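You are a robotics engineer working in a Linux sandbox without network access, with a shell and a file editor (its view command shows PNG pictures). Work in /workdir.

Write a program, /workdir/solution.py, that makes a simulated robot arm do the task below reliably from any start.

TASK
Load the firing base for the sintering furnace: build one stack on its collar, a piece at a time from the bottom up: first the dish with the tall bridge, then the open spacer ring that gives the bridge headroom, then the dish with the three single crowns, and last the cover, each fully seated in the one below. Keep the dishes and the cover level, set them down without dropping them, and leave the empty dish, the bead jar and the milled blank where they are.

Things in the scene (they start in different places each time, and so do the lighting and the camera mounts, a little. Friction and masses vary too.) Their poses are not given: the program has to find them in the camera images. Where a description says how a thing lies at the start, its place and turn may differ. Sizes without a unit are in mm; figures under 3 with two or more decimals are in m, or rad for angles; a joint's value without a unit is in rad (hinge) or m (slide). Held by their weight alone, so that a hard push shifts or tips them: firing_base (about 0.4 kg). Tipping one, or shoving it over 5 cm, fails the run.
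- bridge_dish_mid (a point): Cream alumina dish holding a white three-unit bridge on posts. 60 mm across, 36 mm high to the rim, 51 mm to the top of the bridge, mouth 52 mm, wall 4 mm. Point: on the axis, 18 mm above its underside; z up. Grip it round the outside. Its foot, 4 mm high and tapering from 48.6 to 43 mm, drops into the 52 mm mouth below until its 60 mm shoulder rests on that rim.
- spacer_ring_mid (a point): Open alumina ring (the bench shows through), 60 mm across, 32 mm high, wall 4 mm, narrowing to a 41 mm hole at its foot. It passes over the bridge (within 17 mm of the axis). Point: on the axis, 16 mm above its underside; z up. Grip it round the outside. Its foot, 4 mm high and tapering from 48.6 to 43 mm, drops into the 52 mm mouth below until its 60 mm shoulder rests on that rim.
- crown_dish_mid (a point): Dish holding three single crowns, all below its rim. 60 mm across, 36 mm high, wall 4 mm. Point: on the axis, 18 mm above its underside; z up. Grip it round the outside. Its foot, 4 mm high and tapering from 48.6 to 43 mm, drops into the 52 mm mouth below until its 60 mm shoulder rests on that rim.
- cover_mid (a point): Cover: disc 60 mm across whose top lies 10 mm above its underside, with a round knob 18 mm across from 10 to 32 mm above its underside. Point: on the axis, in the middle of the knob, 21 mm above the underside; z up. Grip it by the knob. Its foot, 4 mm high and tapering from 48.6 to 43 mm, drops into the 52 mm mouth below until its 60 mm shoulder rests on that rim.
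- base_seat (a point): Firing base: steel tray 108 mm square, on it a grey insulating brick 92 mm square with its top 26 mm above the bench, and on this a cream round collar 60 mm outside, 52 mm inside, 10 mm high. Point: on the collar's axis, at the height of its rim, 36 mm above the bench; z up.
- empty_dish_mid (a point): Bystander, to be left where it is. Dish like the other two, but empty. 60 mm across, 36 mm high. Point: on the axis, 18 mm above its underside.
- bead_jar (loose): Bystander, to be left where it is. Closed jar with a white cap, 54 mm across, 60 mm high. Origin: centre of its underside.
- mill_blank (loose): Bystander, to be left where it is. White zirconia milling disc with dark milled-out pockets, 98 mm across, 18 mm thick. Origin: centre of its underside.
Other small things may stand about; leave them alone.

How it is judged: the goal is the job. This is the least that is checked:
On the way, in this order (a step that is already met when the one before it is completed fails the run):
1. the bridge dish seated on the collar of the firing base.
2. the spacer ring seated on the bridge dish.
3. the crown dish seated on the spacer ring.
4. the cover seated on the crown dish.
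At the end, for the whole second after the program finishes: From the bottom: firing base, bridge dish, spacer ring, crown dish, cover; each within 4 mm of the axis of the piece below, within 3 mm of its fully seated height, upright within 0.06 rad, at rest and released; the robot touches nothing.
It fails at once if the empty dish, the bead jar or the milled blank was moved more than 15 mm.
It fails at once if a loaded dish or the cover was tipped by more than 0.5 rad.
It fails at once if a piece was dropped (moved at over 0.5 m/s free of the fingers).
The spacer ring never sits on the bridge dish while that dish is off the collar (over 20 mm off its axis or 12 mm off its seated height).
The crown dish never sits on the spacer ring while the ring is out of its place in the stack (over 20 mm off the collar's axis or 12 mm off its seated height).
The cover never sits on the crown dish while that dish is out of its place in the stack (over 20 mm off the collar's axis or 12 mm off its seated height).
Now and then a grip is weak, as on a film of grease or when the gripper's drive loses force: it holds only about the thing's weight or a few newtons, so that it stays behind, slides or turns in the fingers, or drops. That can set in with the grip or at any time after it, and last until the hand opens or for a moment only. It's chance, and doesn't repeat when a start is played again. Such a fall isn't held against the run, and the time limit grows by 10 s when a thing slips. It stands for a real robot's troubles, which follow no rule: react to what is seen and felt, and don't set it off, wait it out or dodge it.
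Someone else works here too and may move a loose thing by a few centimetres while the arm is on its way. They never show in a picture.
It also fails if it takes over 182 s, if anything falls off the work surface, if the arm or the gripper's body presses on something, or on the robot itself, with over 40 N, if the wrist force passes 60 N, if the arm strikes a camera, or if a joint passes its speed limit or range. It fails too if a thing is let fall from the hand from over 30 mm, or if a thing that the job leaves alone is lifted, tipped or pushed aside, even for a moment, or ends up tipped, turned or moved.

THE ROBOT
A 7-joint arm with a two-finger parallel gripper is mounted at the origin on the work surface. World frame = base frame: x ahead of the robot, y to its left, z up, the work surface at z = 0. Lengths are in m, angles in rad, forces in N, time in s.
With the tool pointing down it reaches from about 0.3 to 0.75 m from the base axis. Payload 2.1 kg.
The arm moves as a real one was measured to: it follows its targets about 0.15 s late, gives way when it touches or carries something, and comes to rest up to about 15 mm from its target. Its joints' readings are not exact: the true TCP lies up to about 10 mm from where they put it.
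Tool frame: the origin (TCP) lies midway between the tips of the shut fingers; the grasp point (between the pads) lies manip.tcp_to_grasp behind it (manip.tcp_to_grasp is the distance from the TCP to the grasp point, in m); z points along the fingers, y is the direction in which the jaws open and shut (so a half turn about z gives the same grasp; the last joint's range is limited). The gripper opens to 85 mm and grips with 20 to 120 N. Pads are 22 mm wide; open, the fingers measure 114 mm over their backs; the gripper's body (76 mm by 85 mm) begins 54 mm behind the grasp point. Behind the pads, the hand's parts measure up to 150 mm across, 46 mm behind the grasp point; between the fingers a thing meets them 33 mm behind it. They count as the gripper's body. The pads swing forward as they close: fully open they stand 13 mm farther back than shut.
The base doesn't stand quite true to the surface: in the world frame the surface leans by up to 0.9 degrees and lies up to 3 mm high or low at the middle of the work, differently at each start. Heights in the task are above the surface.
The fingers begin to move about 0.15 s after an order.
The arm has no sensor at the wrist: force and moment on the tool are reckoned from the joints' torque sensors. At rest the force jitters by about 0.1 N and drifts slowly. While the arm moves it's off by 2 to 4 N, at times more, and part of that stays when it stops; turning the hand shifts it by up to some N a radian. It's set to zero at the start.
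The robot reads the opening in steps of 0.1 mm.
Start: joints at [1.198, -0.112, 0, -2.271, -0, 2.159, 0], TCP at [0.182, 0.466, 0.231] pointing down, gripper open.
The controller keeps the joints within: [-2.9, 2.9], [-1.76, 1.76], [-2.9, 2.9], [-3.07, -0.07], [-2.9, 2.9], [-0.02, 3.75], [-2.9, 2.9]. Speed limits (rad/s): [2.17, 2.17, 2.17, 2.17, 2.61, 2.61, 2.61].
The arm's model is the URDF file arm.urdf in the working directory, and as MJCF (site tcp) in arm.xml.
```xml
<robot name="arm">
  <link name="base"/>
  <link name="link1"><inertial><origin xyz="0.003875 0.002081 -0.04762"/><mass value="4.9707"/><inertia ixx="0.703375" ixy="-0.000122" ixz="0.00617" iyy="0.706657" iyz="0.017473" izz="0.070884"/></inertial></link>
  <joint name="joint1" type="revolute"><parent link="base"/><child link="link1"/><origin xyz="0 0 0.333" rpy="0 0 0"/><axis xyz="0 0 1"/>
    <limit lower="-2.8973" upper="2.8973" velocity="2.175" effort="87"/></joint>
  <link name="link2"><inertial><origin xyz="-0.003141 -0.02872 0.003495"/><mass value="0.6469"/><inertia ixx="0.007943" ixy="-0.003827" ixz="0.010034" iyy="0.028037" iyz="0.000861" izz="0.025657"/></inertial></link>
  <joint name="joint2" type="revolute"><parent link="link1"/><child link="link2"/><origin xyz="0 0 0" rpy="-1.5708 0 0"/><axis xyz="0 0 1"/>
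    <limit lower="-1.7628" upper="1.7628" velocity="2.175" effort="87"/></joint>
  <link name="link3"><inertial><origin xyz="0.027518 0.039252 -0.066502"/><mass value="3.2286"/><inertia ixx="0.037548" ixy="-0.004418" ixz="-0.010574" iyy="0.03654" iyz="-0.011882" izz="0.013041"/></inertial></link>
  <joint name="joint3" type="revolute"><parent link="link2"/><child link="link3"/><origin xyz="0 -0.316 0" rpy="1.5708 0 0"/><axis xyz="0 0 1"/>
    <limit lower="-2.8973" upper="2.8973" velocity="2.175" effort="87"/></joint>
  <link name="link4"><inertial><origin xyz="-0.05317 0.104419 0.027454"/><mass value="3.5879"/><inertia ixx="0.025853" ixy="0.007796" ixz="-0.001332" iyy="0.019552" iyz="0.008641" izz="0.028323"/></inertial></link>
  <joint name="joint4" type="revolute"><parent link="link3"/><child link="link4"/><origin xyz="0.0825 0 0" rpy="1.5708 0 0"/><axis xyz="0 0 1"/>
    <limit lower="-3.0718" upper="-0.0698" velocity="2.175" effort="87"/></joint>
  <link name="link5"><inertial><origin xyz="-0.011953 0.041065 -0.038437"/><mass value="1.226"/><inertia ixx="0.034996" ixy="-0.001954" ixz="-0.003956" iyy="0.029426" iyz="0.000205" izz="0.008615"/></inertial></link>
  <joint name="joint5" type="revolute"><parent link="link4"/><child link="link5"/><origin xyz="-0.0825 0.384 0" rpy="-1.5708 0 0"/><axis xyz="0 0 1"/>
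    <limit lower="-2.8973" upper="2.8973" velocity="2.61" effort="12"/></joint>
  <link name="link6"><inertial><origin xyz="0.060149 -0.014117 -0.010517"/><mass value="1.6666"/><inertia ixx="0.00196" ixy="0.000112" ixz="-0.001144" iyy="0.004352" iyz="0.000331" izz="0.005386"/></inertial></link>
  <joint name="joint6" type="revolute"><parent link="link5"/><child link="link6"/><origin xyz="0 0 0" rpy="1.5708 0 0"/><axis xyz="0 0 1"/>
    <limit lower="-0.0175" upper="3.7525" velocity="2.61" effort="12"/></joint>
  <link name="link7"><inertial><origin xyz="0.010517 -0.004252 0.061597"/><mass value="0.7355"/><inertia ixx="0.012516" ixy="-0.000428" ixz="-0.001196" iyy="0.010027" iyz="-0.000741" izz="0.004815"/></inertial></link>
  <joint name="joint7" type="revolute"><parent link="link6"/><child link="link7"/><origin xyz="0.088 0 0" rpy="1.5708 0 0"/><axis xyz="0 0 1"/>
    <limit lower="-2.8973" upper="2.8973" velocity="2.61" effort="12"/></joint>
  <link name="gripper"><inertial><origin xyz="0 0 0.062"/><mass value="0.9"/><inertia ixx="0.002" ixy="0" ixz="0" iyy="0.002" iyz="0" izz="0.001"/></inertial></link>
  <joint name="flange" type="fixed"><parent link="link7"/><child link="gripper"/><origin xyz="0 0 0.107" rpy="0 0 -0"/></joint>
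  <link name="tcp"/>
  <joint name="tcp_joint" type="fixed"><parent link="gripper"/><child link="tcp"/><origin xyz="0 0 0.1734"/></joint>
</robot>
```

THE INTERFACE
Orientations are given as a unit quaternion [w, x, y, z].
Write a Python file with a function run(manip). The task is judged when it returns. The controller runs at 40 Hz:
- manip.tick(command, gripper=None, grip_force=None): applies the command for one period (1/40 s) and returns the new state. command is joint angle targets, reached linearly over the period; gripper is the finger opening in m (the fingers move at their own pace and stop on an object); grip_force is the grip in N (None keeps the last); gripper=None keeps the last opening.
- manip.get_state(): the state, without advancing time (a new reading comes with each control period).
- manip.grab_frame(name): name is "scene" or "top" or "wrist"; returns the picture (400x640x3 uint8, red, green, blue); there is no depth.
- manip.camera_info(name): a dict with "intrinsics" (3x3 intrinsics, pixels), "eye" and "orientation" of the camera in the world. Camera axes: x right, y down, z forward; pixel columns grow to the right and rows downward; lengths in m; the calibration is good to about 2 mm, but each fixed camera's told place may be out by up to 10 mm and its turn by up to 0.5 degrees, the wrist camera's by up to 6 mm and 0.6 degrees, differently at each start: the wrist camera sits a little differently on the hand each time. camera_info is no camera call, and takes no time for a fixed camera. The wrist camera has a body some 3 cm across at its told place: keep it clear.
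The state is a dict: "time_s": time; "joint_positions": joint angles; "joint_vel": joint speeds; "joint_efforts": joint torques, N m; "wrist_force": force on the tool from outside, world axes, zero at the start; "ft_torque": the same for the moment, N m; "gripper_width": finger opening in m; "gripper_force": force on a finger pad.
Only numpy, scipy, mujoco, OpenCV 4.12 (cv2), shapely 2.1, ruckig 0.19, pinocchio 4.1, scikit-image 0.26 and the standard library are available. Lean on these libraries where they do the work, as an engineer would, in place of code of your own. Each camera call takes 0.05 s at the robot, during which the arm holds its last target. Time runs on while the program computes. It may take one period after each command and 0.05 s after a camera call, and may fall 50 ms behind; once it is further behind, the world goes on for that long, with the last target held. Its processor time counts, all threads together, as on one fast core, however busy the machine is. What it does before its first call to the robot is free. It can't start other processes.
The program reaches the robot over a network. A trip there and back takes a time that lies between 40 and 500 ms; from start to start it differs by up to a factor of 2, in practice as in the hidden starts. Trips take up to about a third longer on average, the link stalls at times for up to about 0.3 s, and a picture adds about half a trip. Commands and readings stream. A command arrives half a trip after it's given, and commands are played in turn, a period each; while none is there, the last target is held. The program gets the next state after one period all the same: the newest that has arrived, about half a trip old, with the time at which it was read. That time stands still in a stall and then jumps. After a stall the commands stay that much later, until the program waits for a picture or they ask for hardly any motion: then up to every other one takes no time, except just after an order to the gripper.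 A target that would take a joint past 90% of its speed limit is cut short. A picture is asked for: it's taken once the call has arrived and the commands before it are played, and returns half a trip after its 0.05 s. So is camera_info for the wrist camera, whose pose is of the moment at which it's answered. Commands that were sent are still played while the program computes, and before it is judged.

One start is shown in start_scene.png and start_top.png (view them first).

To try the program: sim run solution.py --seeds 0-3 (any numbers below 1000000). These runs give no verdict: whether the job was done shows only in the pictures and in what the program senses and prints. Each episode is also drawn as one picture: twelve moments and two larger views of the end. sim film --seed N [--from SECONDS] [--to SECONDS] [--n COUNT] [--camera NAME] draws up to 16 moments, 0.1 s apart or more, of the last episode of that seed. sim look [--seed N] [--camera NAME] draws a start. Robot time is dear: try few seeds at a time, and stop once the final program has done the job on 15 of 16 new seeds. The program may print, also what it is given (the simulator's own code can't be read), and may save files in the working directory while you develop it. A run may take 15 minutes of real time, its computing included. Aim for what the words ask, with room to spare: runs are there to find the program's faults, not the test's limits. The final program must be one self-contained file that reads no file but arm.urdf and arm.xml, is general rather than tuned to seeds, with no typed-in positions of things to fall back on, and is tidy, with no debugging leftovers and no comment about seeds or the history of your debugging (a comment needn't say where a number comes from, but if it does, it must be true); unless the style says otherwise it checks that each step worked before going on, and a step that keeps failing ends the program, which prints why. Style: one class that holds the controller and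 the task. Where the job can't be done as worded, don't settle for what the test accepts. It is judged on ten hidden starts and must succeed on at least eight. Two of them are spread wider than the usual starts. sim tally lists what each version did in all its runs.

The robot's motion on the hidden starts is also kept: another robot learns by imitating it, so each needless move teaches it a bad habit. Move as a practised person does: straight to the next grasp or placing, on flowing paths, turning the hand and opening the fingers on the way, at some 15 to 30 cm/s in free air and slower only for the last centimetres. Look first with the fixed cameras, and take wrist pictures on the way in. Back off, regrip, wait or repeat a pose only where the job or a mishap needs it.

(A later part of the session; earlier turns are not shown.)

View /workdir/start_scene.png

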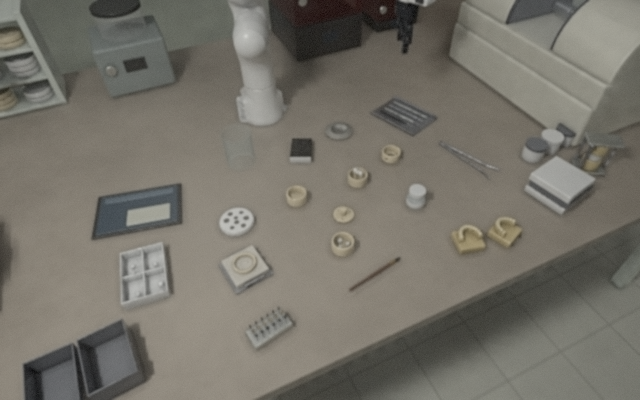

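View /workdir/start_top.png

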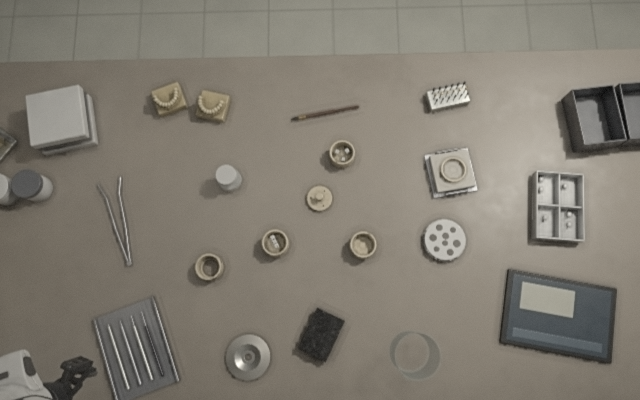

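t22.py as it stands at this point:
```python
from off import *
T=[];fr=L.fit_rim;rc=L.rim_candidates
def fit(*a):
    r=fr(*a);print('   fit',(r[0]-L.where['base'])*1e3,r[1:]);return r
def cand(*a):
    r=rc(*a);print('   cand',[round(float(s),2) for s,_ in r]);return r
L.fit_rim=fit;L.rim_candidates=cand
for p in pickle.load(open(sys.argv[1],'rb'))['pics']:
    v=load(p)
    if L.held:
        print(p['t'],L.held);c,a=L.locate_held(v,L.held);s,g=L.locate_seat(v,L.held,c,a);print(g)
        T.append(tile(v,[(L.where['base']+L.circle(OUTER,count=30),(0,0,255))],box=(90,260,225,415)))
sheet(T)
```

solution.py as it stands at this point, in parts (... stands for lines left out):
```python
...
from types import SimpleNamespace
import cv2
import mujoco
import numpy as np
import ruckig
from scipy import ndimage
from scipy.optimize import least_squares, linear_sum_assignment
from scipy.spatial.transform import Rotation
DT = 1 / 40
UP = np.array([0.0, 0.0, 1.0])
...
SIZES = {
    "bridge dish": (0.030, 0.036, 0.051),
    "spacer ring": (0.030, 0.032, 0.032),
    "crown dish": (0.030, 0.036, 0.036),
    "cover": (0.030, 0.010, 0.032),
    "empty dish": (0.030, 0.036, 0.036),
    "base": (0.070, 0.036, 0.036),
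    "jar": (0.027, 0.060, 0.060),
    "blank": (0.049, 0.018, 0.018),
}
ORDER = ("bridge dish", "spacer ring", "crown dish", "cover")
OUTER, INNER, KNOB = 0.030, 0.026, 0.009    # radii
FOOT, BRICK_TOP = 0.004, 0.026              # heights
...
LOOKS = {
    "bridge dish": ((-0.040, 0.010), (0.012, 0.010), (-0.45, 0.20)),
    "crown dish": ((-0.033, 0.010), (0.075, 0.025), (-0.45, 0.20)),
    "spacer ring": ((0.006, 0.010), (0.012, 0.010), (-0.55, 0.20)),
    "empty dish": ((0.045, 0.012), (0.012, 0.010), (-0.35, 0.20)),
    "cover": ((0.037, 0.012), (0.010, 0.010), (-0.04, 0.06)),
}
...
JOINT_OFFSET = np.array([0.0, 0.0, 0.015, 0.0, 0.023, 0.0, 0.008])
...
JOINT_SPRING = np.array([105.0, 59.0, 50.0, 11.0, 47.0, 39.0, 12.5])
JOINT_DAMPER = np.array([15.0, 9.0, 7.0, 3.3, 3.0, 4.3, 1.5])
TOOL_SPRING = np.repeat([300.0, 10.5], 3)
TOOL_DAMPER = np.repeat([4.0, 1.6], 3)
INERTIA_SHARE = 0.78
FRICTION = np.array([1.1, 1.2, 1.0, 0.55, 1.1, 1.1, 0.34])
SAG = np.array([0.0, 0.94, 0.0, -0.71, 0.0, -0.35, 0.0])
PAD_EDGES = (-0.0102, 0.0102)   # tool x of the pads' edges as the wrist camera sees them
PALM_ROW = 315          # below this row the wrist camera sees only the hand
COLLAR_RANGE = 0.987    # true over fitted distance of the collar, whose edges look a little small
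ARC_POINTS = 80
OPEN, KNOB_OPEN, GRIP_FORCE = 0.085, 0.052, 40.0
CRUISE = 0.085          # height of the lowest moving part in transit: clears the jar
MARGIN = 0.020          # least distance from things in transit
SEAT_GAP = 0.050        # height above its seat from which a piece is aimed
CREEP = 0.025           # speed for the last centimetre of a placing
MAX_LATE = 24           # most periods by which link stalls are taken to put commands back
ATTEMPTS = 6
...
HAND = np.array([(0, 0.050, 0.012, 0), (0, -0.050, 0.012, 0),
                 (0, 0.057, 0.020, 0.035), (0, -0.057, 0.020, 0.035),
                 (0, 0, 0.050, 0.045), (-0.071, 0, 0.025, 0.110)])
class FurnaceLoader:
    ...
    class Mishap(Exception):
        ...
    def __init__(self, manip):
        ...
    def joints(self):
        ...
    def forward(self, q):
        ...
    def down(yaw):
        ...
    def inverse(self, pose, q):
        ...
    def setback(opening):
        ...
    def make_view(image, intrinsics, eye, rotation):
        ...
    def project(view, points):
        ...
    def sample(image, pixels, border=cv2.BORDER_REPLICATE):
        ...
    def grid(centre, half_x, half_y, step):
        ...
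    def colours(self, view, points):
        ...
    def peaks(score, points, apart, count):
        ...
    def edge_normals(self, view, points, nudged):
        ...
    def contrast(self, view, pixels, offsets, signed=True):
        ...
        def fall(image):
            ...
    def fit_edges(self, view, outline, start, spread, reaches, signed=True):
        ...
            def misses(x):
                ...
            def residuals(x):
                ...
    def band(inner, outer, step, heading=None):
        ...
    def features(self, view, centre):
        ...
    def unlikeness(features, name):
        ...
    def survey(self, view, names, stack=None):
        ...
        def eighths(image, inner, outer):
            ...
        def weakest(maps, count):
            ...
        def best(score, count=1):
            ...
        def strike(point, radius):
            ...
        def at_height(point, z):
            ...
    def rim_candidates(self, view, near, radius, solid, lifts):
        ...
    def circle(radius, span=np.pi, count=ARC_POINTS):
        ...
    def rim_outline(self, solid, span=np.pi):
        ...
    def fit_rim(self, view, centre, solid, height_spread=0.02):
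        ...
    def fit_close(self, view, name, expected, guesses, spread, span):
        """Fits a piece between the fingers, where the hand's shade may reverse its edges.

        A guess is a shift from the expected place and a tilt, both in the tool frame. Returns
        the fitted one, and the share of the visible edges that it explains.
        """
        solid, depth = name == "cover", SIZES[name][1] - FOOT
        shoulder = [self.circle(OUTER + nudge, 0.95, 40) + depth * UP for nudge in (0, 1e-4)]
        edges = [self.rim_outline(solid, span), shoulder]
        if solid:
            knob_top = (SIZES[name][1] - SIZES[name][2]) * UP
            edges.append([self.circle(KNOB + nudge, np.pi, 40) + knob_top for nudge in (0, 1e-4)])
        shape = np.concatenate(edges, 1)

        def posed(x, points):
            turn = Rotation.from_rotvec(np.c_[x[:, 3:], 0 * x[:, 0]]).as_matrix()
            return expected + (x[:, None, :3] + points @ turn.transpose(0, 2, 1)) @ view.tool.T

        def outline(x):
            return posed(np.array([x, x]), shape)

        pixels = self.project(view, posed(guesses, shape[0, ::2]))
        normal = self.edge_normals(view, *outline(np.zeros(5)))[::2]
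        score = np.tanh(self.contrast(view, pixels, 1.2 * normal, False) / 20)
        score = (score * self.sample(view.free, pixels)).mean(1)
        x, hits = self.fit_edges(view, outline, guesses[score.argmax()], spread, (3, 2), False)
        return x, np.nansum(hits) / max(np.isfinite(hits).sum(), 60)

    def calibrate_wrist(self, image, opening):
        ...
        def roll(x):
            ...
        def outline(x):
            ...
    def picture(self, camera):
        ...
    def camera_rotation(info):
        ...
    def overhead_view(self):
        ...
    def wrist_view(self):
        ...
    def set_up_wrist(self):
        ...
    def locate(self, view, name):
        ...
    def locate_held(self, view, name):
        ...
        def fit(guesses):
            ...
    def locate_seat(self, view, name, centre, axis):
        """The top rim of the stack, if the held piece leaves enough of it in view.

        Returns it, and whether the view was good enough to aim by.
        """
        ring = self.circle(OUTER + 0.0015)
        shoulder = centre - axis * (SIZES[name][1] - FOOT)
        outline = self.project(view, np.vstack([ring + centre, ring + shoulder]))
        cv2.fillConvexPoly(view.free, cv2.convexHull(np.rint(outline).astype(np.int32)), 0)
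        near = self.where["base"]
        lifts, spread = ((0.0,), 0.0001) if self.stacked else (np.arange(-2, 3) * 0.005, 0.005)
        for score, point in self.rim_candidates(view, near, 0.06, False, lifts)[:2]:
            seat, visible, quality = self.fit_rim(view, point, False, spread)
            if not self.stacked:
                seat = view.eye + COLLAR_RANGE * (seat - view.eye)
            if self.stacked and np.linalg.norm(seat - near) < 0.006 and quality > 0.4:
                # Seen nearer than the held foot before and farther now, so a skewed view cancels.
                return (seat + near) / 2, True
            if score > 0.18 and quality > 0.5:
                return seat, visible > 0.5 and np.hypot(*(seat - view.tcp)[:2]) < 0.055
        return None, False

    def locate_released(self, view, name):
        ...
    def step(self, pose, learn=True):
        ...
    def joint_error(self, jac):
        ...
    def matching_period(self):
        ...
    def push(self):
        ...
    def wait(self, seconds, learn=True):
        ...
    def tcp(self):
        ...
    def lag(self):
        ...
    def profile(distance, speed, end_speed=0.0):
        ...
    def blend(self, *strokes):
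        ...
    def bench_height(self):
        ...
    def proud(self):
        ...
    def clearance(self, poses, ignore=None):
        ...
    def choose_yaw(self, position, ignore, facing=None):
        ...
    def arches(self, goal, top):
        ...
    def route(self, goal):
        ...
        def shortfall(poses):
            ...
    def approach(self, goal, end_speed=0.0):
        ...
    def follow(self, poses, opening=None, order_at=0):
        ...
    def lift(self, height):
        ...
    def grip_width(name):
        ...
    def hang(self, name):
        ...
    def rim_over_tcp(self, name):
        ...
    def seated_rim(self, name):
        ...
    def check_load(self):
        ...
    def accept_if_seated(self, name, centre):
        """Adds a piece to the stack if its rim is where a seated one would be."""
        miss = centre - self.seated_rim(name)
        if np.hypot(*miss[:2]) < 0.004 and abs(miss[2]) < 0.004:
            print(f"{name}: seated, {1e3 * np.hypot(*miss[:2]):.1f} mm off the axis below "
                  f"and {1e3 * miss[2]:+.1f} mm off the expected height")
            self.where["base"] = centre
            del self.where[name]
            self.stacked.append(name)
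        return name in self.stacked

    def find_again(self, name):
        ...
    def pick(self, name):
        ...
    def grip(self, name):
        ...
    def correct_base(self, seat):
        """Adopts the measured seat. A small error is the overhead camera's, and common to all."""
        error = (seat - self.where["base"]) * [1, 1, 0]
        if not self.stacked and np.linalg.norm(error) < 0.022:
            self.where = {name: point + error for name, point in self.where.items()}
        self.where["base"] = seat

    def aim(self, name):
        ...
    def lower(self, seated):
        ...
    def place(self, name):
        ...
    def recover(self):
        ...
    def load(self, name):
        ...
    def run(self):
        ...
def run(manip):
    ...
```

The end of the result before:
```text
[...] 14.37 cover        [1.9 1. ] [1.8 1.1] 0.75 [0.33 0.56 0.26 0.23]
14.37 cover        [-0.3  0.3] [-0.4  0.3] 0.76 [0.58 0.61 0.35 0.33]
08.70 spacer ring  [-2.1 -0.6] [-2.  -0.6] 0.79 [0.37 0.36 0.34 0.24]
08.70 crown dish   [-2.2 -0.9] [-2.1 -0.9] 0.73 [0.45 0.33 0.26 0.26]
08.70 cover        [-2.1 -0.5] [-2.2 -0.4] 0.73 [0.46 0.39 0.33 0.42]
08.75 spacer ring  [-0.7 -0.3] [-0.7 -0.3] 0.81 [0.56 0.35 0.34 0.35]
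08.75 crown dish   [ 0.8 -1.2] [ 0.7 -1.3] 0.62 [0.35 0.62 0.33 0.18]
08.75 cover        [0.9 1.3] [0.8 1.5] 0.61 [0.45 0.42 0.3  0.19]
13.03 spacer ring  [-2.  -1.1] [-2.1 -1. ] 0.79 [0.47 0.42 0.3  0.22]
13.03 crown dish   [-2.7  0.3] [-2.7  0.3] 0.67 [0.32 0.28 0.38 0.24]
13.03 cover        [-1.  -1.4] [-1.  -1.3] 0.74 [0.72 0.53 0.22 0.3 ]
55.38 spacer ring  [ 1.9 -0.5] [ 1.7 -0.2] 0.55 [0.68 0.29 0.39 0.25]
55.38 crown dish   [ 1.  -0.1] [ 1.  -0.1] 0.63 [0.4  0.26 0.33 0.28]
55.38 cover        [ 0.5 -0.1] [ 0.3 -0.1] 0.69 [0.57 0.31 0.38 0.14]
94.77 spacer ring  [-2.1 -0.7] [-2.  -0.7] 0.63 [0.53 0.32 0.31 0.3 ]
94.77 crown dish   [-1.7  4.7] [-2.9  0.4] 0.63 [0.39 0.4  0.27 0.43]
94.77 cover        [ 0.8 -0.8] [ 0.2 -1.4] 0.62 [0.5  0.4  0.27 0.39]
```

```bash
cd /workdir; python - <<'E'
s=open('solution.py').read()
def cut(a,b,new):
    global s
    i=s.index(a);j=s.index(b,i) if b else len(s);s=s[:i]+new+s[j:]
def rep(a,b):
    global s
    assert a in s,a
    s=s.replace(a,b)
cut("            if self.stacked and np.linalg.norm(seat - near) < 0.006","        return None, False",'''            elif np.linalg.norm(seat - near) < 0.008:
                break
            if score > 0.18 and quality > 0.5:
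                return seat, visible > 0.5 and np.hypot(*(seat - view.tcp)[:2]) < 0.055
        if self.stacked:
            guesses = np.mgrid[-5:5.1:0.5, -5:5.1:0.5, 0:1, 0:1, 0:1].reshape(5, -1).T * 0.001
            x, quality = self.fit_close(view, self.stacked[-1], near, guesses,
                                        np.array([0.005, 0.005, 0.0001, 0.001, 0.001]), np.pi)
            if quality > 0.45:
                # Seen nearer than the held foot before and farther now, so a skewed view cancels.
                return near + view.tool @ x[:3] / 2, True
''')
rep("Fits a piece between the fingers, where the hand's shade may reverse its edges.","Fits a piece in or just below the hand, whose shade may reverse its edges.")
rep("and abs(miss[2]) < 0.004","and -0.0055 < miss[2] < 0.004")
rep("np.linalg.norm(error) < 0.022","np.linalg.norm(error) < 0.028")
open('solution.py','w').write(s)
E
python t22.py $(ls -t data/p_*|head -1) | grep -v cand; sim run solution.py --seeds 2000-2007 | grep -v drawn
```

```text
9.8 bridge dish
   fit [12.78 17.22 -1.21] (np.float64(0.65625), np.float64(0.9811320754716981))
True
19.4333 spacer ring
   fit [-2.05  0.77 -0.01] (np.float64(0.51875), np.float64(0.85))
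True
27.6 crown dish
   fit [-0.63 -4.97 -0.  ] (np.float64(0.55), np.float64(0.4883720930232558))
True
36.1083 cover
   fit [ 0.67  0.91 -0.  ] (np.float64(0.45625), np.float64(0.7647058823529411))
True
seed 2000: ran (39.07 s, 0.9 s of it while the program computed)
  peaks (forces smoothed over 0.04 s; joint_speed as a share of its limit): {'wrist_N': 14.79, 'joint_speed': 0.58}; upsets: ['bridge_dish was moved 18 mm at 3.3 s']
  printed:
    bridge dish: seated, 0.7 mm off the axis below and -2.3 mm off the expected height
    spacer ring: seated, 0.4 mm off the axis below and -0.1 mm off the expected height
    crown dish: seated, 0.5 mm off the axis below and -0.7 mm off the expected height
    cover: seated, 0.9 mm off the axis below and +0.7 mm off the expected height
    The stack is complete
seed 2001: ran (38.82 s, 0.86 s of it while the program computed)
  peaks (forces smoothed over 0.04 s; joint_speed as a share of its limit): {'wrist_N': 12.38, 'joint_speed': 0.55}
  printed:
    bridge dish: seated, 0.2 mm off the axis below and -1.7 mm off the expected height
    spacer ring: seated, 1.0 mm off the axis below and +1.4 mm off the expected height
    crown dish: seated, 0.2 mm off the axis below and -0.9 mm off the expected height
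    cover: seated, 0.8 mm off the axis below and +2.0 mm off the expected height
    The stack is complete
seed 2002: ran (39.21 s, 0.92 s of it while the program computed)
  peaks (forces smoothed over 0.04 s; joint_speed as a share of its limit): {'wrist_N': 11.77, 'joint_speed': 0.56}
  printed:
    bridge dish: seated, 1.2 mm off the axis below and +0.2 mm off the expected height
    spacer ring: seated, 0.8 mm off the axis below and +1.5 mm off the expected height
    crown dish: seated, 0.6 mm off the axis below and -1.5 mm off the expected height
    cover: seated, 1.1 mm off the axis below and +0.5 mm off the expected height
    The stack is complete
seed 2003: ran (37.65 s, 0.97 s of it while the program computed)
  peaks (forces smoothed over 0.04 s; joint_speed as a share of its limit): {'wrist_N': 11.58, 'joint_speed': 0.6}
  printed:
    bridge dish: seated, 0.1 mm off the axis below and -0.7 mm off the expected height
    spacer ring: seated, 1.4 mm off the axis below and +0.4 mm off the expected height
    crown dish: seated, 0.6 mm off the axis below and -0.8 mm off the expected height
    cover: seated, 2.0 mm off the axis below and -0.3 mm off the expected height
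    The stack is complete
seed 2004: ran (37.23 s, 0.92 s of it while the program computed)
  peaks (forces smoothed over 0.04 s; joint_speed as a share of its limit): {'wrist_N': 9.36, 'joint_speed': 0.47}; upsets: ['bridge_dish was moved 35 mm at 3.3 s']
  printed:
    bridge dish: seated, 1.3 mm off the axis below and +0.3 mm off the expected height
    spacer ring: seated, 0.4 mm off the axis below and +0.4 mm off the expected height
    crown dish: seated, 2.6 mm off the axis below and -0.6 mm off the expected height
    cover: seated, 2.5 mm off the axis below and -0.5 mm off the expected height
    The stack is complete
seed 2005: ran (37.99 s, 0.86 s of it while the program computed)
  peaks (forces smoothed over 0.04 s; joint_speed as a share of its limit): {'wrist_N': 10.82, 'joint_speed': 0.38}; upsets: ['bridge_dish was moved 27 mm at 3.4 s']
  printed:
    bridge dish: seated, 0.9 mm off the axis below and -3.2 mm off the expected height
    spacer ring: seated, 0.7 mm off the axis below and +0.5 mm off the expected height
    crown dish: seated, 0.5 mm off the axis below and -1.3 mm off the expected height
    cover: seated, 2.3 mm off the axis below and +0.7 mm off the expected height
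    The stack is complete
seed 2006: ran (44.97 s, 0.9 s of it while the program computed)
  peaks (forces smoothed over 0.04 s; joint_speed as a share of its limit): {'wrist_N': 12.35, 'joint_speed': 0.35}; upsets: ['bridge_dish was moved 24 mm at 2.9 s']
  printed:
    bridge dish: it slipped out of the fingers
    bridge dish: seated, 0.2 mm off the axis below and -1.3 mm off the expected height
    spacer ring: seated, 0.1 mm off the axis below and -0.1 mm off the expected height
    crown dish: seated, 0.6 mm off the axis below and -0.4 mm off the expected height
    cover: seated, 1.5 mm off the axis below and -0.1 mm off the expected height
    The stack is complete
seed 2007: ran (39.83 s, 0.98 s of it while the program computed)
  peaks (forces smoothed over 0.04 s; joint_speed as a share of its limit): {'wrist_N': 16.14, 'joint_speed': 0.69}; upsets: ['bridge_dish was moved 34 mm at 3.0 s']
  printed:
    bridge dish: seated, 0.5 mm off the axis below and -0.4 mm off the expected height
    spacer ring: seated, 1.1 mm off the axis below and +0.2 mm off the expected height
    crown dish: seated, 0.6 mm off the axis below and -1.2 mm off the expected height
    cover: seated, 2.6 mm off the axis below and +1.0 mm off the expected height
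    The stack is complete
8 run
```

```bash
cd /workdir; sim run solution.py --seeds 2008-2015 | grep -v drawn; python - <<'E'
import cv2,glob,numpy as np
T=[]
for s in range(2000,2016):
    a=cv2.imread(glob.glob(f'pics/film_*_{s}.png')[0])[675:]
    t=np.hstack([cv2.resize(a[90:300,210:420],(220,220)),cv2.resize(a[50:400,700:1150],(283,220))]);cv2.putText(t,str(s),(4,16),0,.55,(0,0,255),2);T.append(t)
cv2.imwrite('z.png',np.vstack([np.hstack(T[i:i+4]) for i in range(0,16,4)]))
E
sim tally
```

View /workdir/z.png

```text
seed 2008: ran (38.71 s, 0.92 s of it while the program computed)
  peaks (forces smoothed over 0.04 s; joint_speed as a share of its limit): {'wrist_N': 12.63, 'joint_speed': 0.44}
  printed:
    bridge dish: seated, 0.9 mm off the axis below and -1.5 mm off the expected height
    spacer ring: seated, 1.5 mm off the axis below and +1.0 mm off the expected height
    crown dish: seated, 0.3 mm off the axis below and -0.9 mm off the expected height
    cover: seated, 1.2 mm off the axis below and -0.0 mm off the expected height
    The stack is complete
seed 2009: ran (37.78 s, 0.97 s of it while the program computed)
  peaks (forces smoothed over 0.04 s; joint_speed as a share of its limit): {'wrist_N': 10.95, 'joint_speed': 0.49}; upsets: ['bridge_dish was moved 31 mm at 3.4 s']
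  printed:
    bridge dish: seated, 1.2 mm off the axis below and -0.1 mm off the expected height
    spacer ring: seated, 0.8 mm off the axis below and +0.8 mm off the expected height
    crown dish: seated, 0.5 mm off the axis below and -0.5 mm off the expected height
    cover: seated, 1.9 mm off the axis below and -0.2 mm off the expected height
    The stack is complete
seed 2010: ran (44.62 s, 0.89 s of it while the program computed)
  peaks (forces smoothed over 0.04 s; joint_speed as a share of its limit): {'wrist_N': 12.72, 'joint_speed': 0.63}
  printed:
    bridge dish: seated, 1.1 mm off the axis below and -0.2 mm off the expected height
    spacer ring: seated, 1.1 mm off the axis below and +0.9 mm off the expected height
    crown dish: seated, 0.7 mm off the axis below and -1.0 mm off the expected height
    cover: it slipped out of the fingers
    cover: seated, 1.0 mm off the axis below and -0.1 mm off the expected height
    The stack is complete
seed 2011: ran (46.96 s, 0.88 s of it while the program computed)
  peaks (forces smoothed over 0.04 s; joint_speed as a share of its limit): {'wrist_N': 12.32, 'joint_speed': 0.42}; upsets: ['bridge_dish was moved 30 mm at 3.1 s']
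  printed:
    bridge dish: seated, 1.3 mm off the axis below and +0.6 mm off the expected height
    spacer ring: it slipped out of the fingers
    spacer ring: seated, 0.8 mm off the axis below and +0.4 mm off the expected height
    crown dish: seated, 0.4 mm off the axis below and -0.8 mm off the expected height
    cover: it came to rest above its seat
    cover: seated, 3.2 mm off the axis below and +0.5 mm off the expected height
    The stack is complete
seed 2012: ran (39.45 s, 0.87 s of it while the program computed)
  peaks (forces smoothed over 0.04 s; joint_speed as a share of its limit): {'wrist_N': 12.22, 'joint_speed': 0.57}
  printed:
    bridge dish: seated, 0.4 mm off the axis below and +1.9 mm off the expected height
    spacer ring: seated, 0.3 mm off the axis below and +0.1 mm off the expected height
    crown dish: seated, 0.2 mm off the axis below and -0.8 mm off the expected height
    cover: seated, 1.4 mm off the axis below and +1.0 mm off the expected height
    The stack is complete
seed 2013: ran (38.86 s, 0.94 s of it while the program computed)
  peaks (forces smoothed over 0.04 s; joint_speed as a share of its limit): {'wrist_N': 11.92, 'joint_speed': 0.67}; upsets: ['bridge_dish was moved 24 mm at 3.8 s']
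  printed:
    bridge dish: seated, 1.7 mm off the axis below and -1.6 mm off the expected height
    spacer ring: seated, 3.0 mm off the axis below and +0.5 mm off the expected height
    crown dish: seated, 0.6 mm off the axis below and +0.6 mm off the expected height
    cover: seated, 0.7 mm off the axis below and +2.1 mm off the expected height
    The stack is complete
seed 2014: ran (39.47 s, 0.78 s of it while the program computed)
  peaks (forces smoothed over 0.04 s; joint_speed as a share of its limit): {'wrist_N': 12.29, 'joint_speed': 0.43}; upsets: ['bridge_dish was moved 28 mm at 3.8 s']
  printed:
    bridge dish: seated, 1.0 mm off the axis below and +0.9 mm off the expected height
    spacer ring: seated, 1.2 mm off the axis below and -0.6 mm off the expected height
    crown dish: seated, 0.9 mm off the axis below and -0.7 mm off the expected height
    cover: seated, 1.8 mm off the axis below and -1.2 mm off the expected height
    The stack is complete
seed 2015: ran (38.76 s, 0.85 s of it while the program computed)
  peaks (forces smoothed over 0.04 s; joint_speed as a share of its limit): {'wrist_N': 11.01, 'joint_speed': 0.47}; upsets: ['bridge_dish was moved 31 mm at 3.3 s']
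  printed:
    bridge dish: seated, 0.8 mm off the axis below and -0.9 mm off the expected height
    spacer ring: seated, 0.9 mm off the axis below and +0.1 mm off the expected height
    crown dish: seated, 0.3 mm off the axis below and +0.0 mm off the expected height
    cover: seated, 0.9 mm off the axis below and +0.1 mm off the expected height
    The stack is complete
8 run
version 1, probe.py: 2 runs, on seeds 0-1; peak wrist force 0 N, highest fall 0 mm, largest shift of a thing to be left alone 0 mm
version 2, probe.py: 2 runs, on seeds 4-5; peak wrist force 4 N, highest fall 0 mm, largest shift of a thing to be left alone 0 mm
version 3, dev.py: 1 runs, on seeds 4; peak wrist force 11 N, highest fall 0 mm, largest shift of a thing to be left alone 0 mm
version 4, dev.py: 3 runs, on seeds 4-6; peak wrist force 20 N, highest fall 168 mm, largest shift of a thing to be left alone 19 mm
version 5, dev.py: 3 runs, on seeds 6-8; peak wrist force 15 N, highest fall 0 mm, largest shift of a thing to be left alone 0 mm
version 6, dev.py: 4 runs, on seeds 9-12; peak wrist force 14 N, highest fall 0 mm, largest shift of a thing to be left alone 0 mm
version 7, dev.py: 3 runs, on seeds 13-15; peak wrist force 12 N, highest fall 72 mm, largest shift of a thing to be left alone 0 mm
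version 8, solution.py: 8 runs, on seeds 1000-1007; peak wrist force 16 N, highest fall 0 mm, largest shift of a thing to be left alone 0 mm
version 9, dev.py: 1 runs, on seeds 1005; peak wrist force 12 N, highest fall 0 mm, largest shift of a thing to be left alone 0 mm
version 10, solution.py as it stands: 16 runs, on seeds 2000-2015; peak wrist force 16 N, highest fall 4 mm, largest shift of a thing to be left alone 0 mm
```

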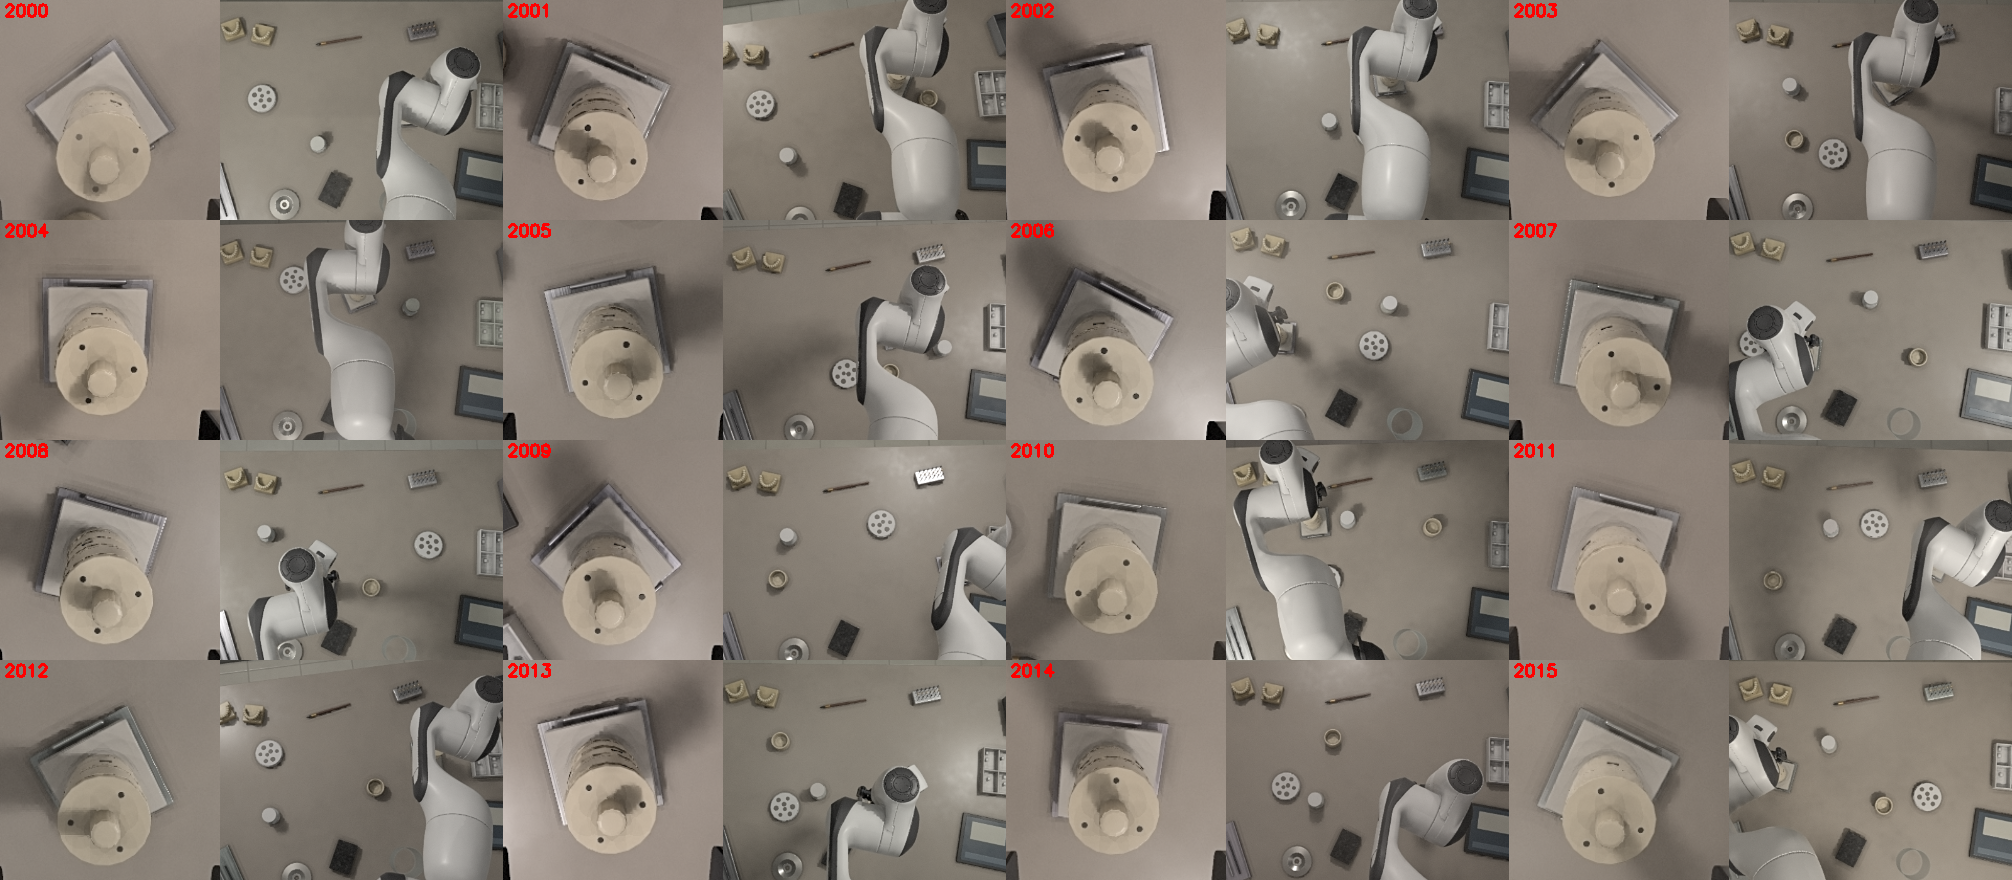

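```bash
cd /workdir; a=$(sim film --seed 2011 --from 40.5 --to 46.5 --n 8 --camera wrist | awk '{print $2}'); b=$(sim film --seed 2013 --from 17 --to 23 --n 8 --camera wrist| awk '{print $2}'); python -c "
import cv2,numpy as np
cv2.imwrite('z.png',cv2.resize(np.vstack([cv2.imread('$a'),cv2.imread('$b')]),None,fx=1.5,fy=1.5))"; grep -nE "note|dbg|seed|pickle|open\(" solution.py; python - <<'E'
import re
s=open('solution.py').read()
print([n for n in re.findall(r'def (\w+)',s)+re.findall(r'^([A-Z_]+) =',s,re.M) if len(re.findall(r'\b'+n+r'\b',s))<2], s.count('\n'))
E
```

View /workdir/z.png

```text
['__init__'] 934
```

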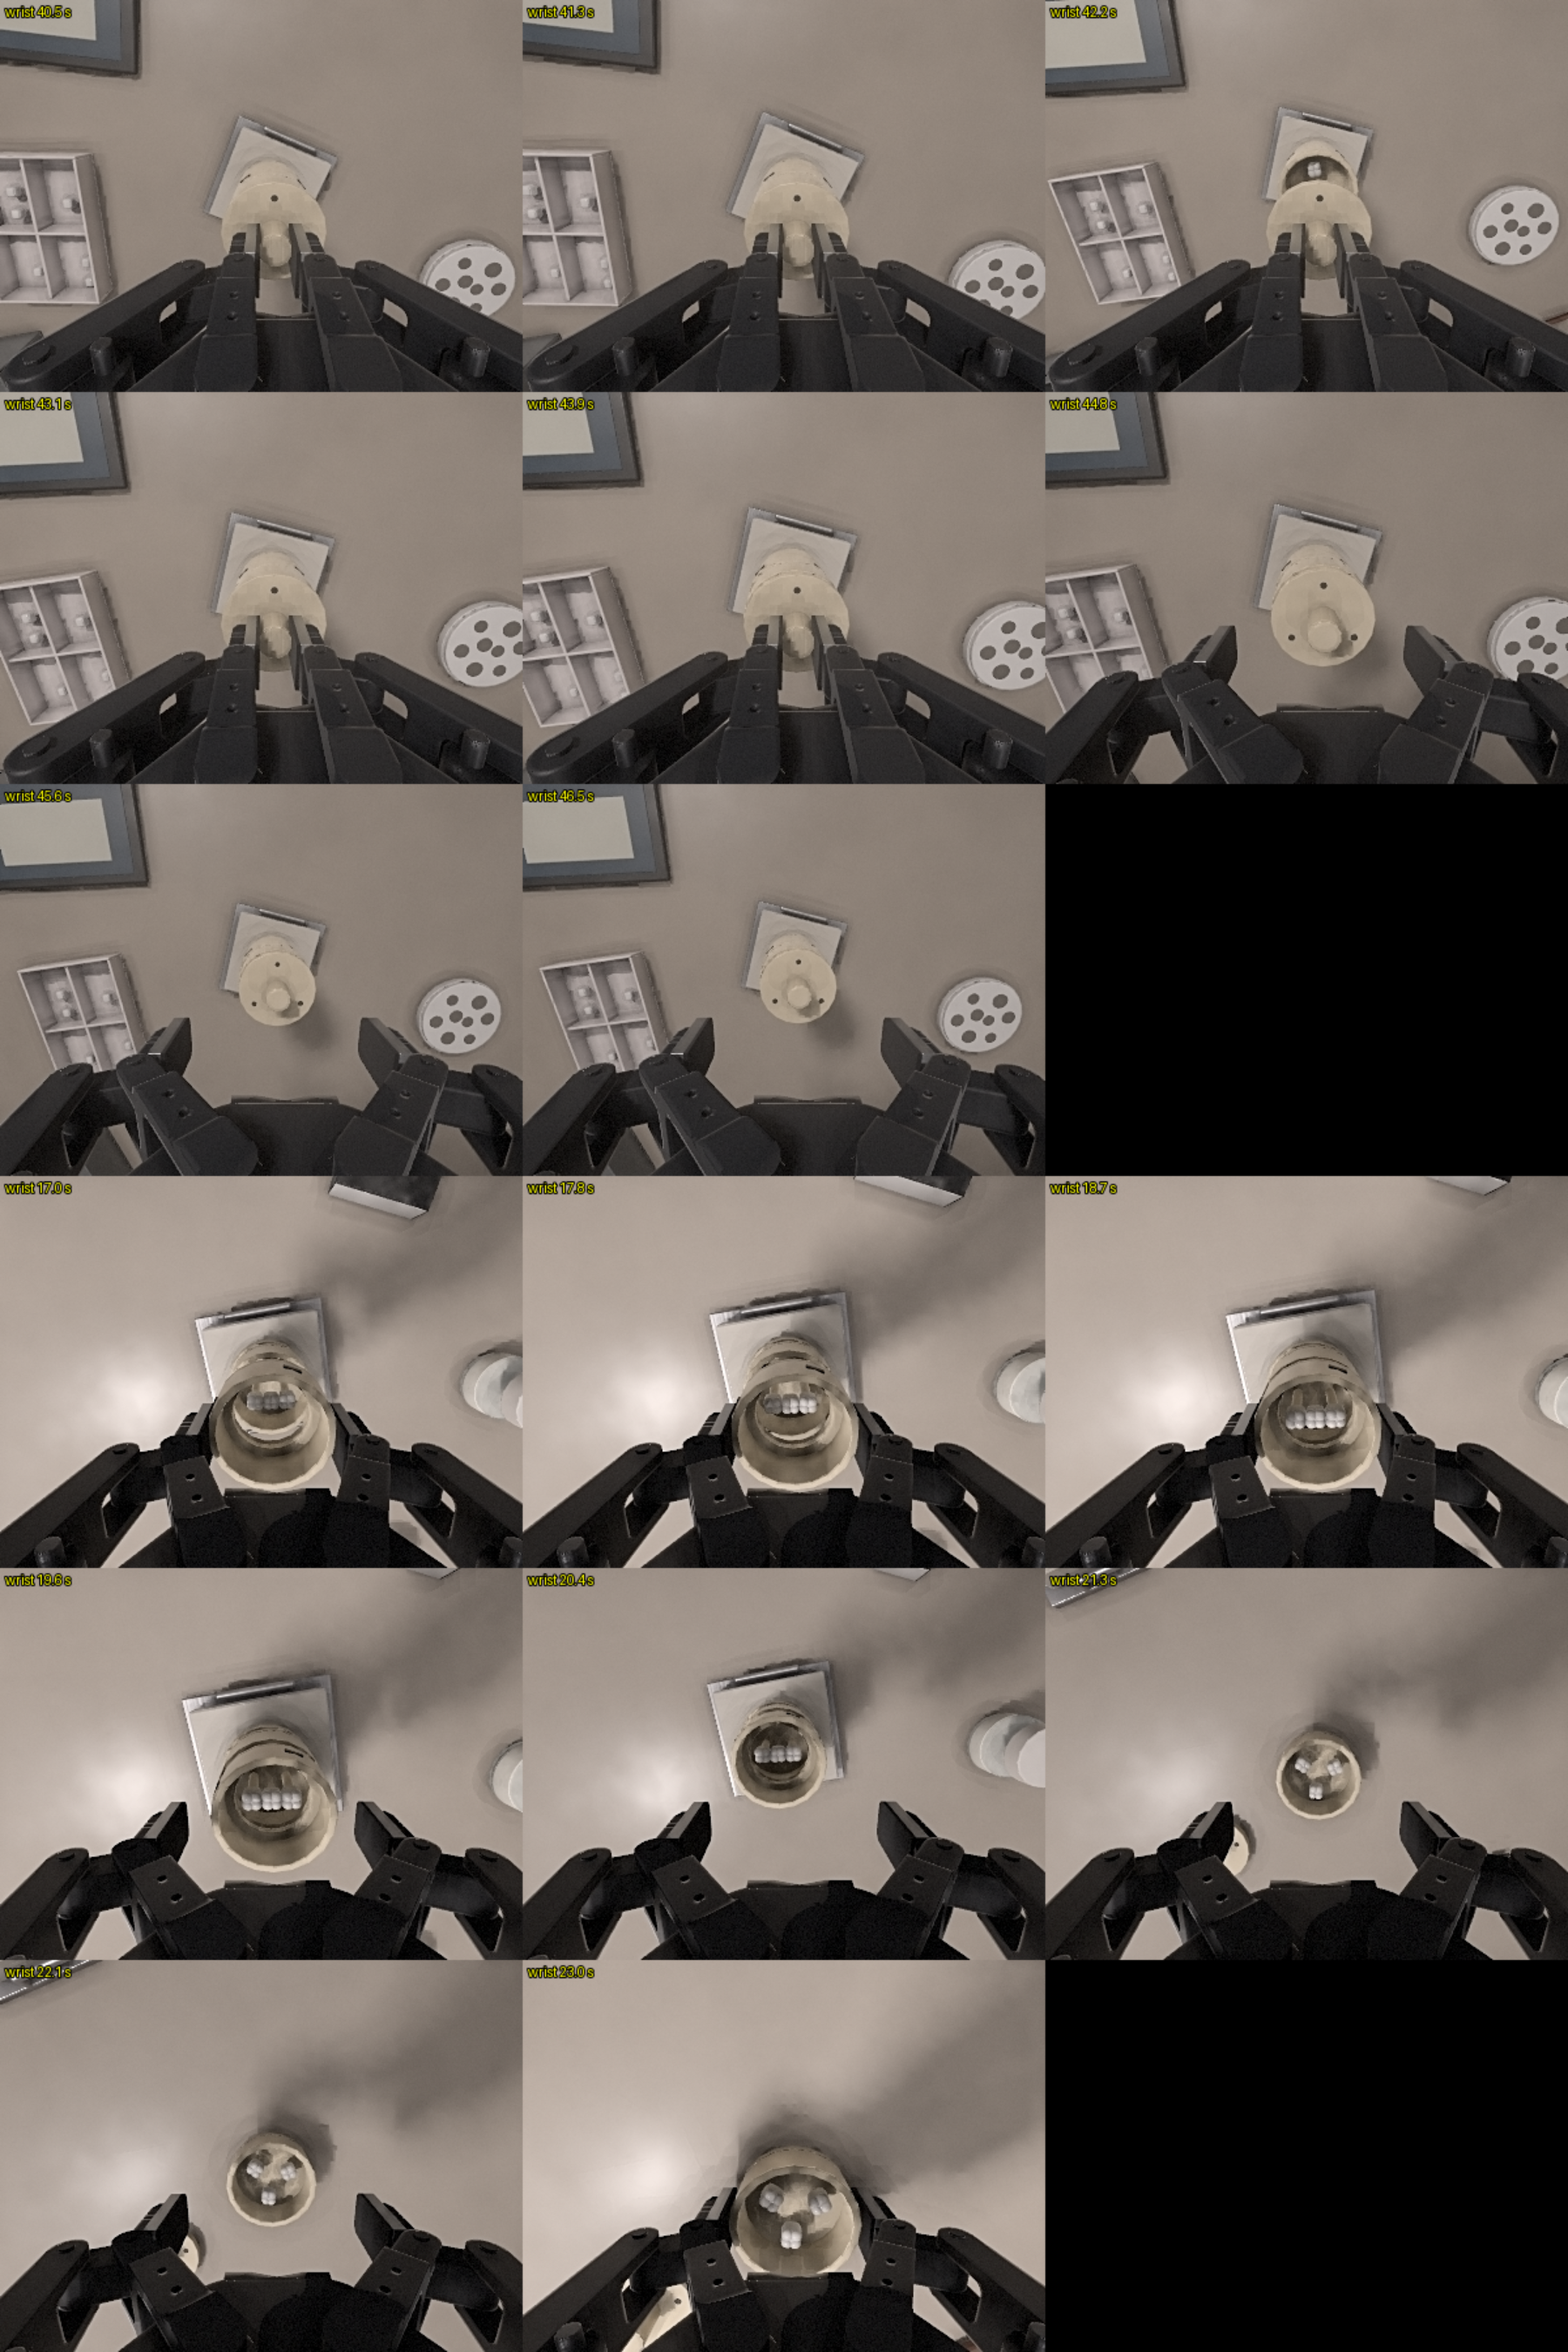

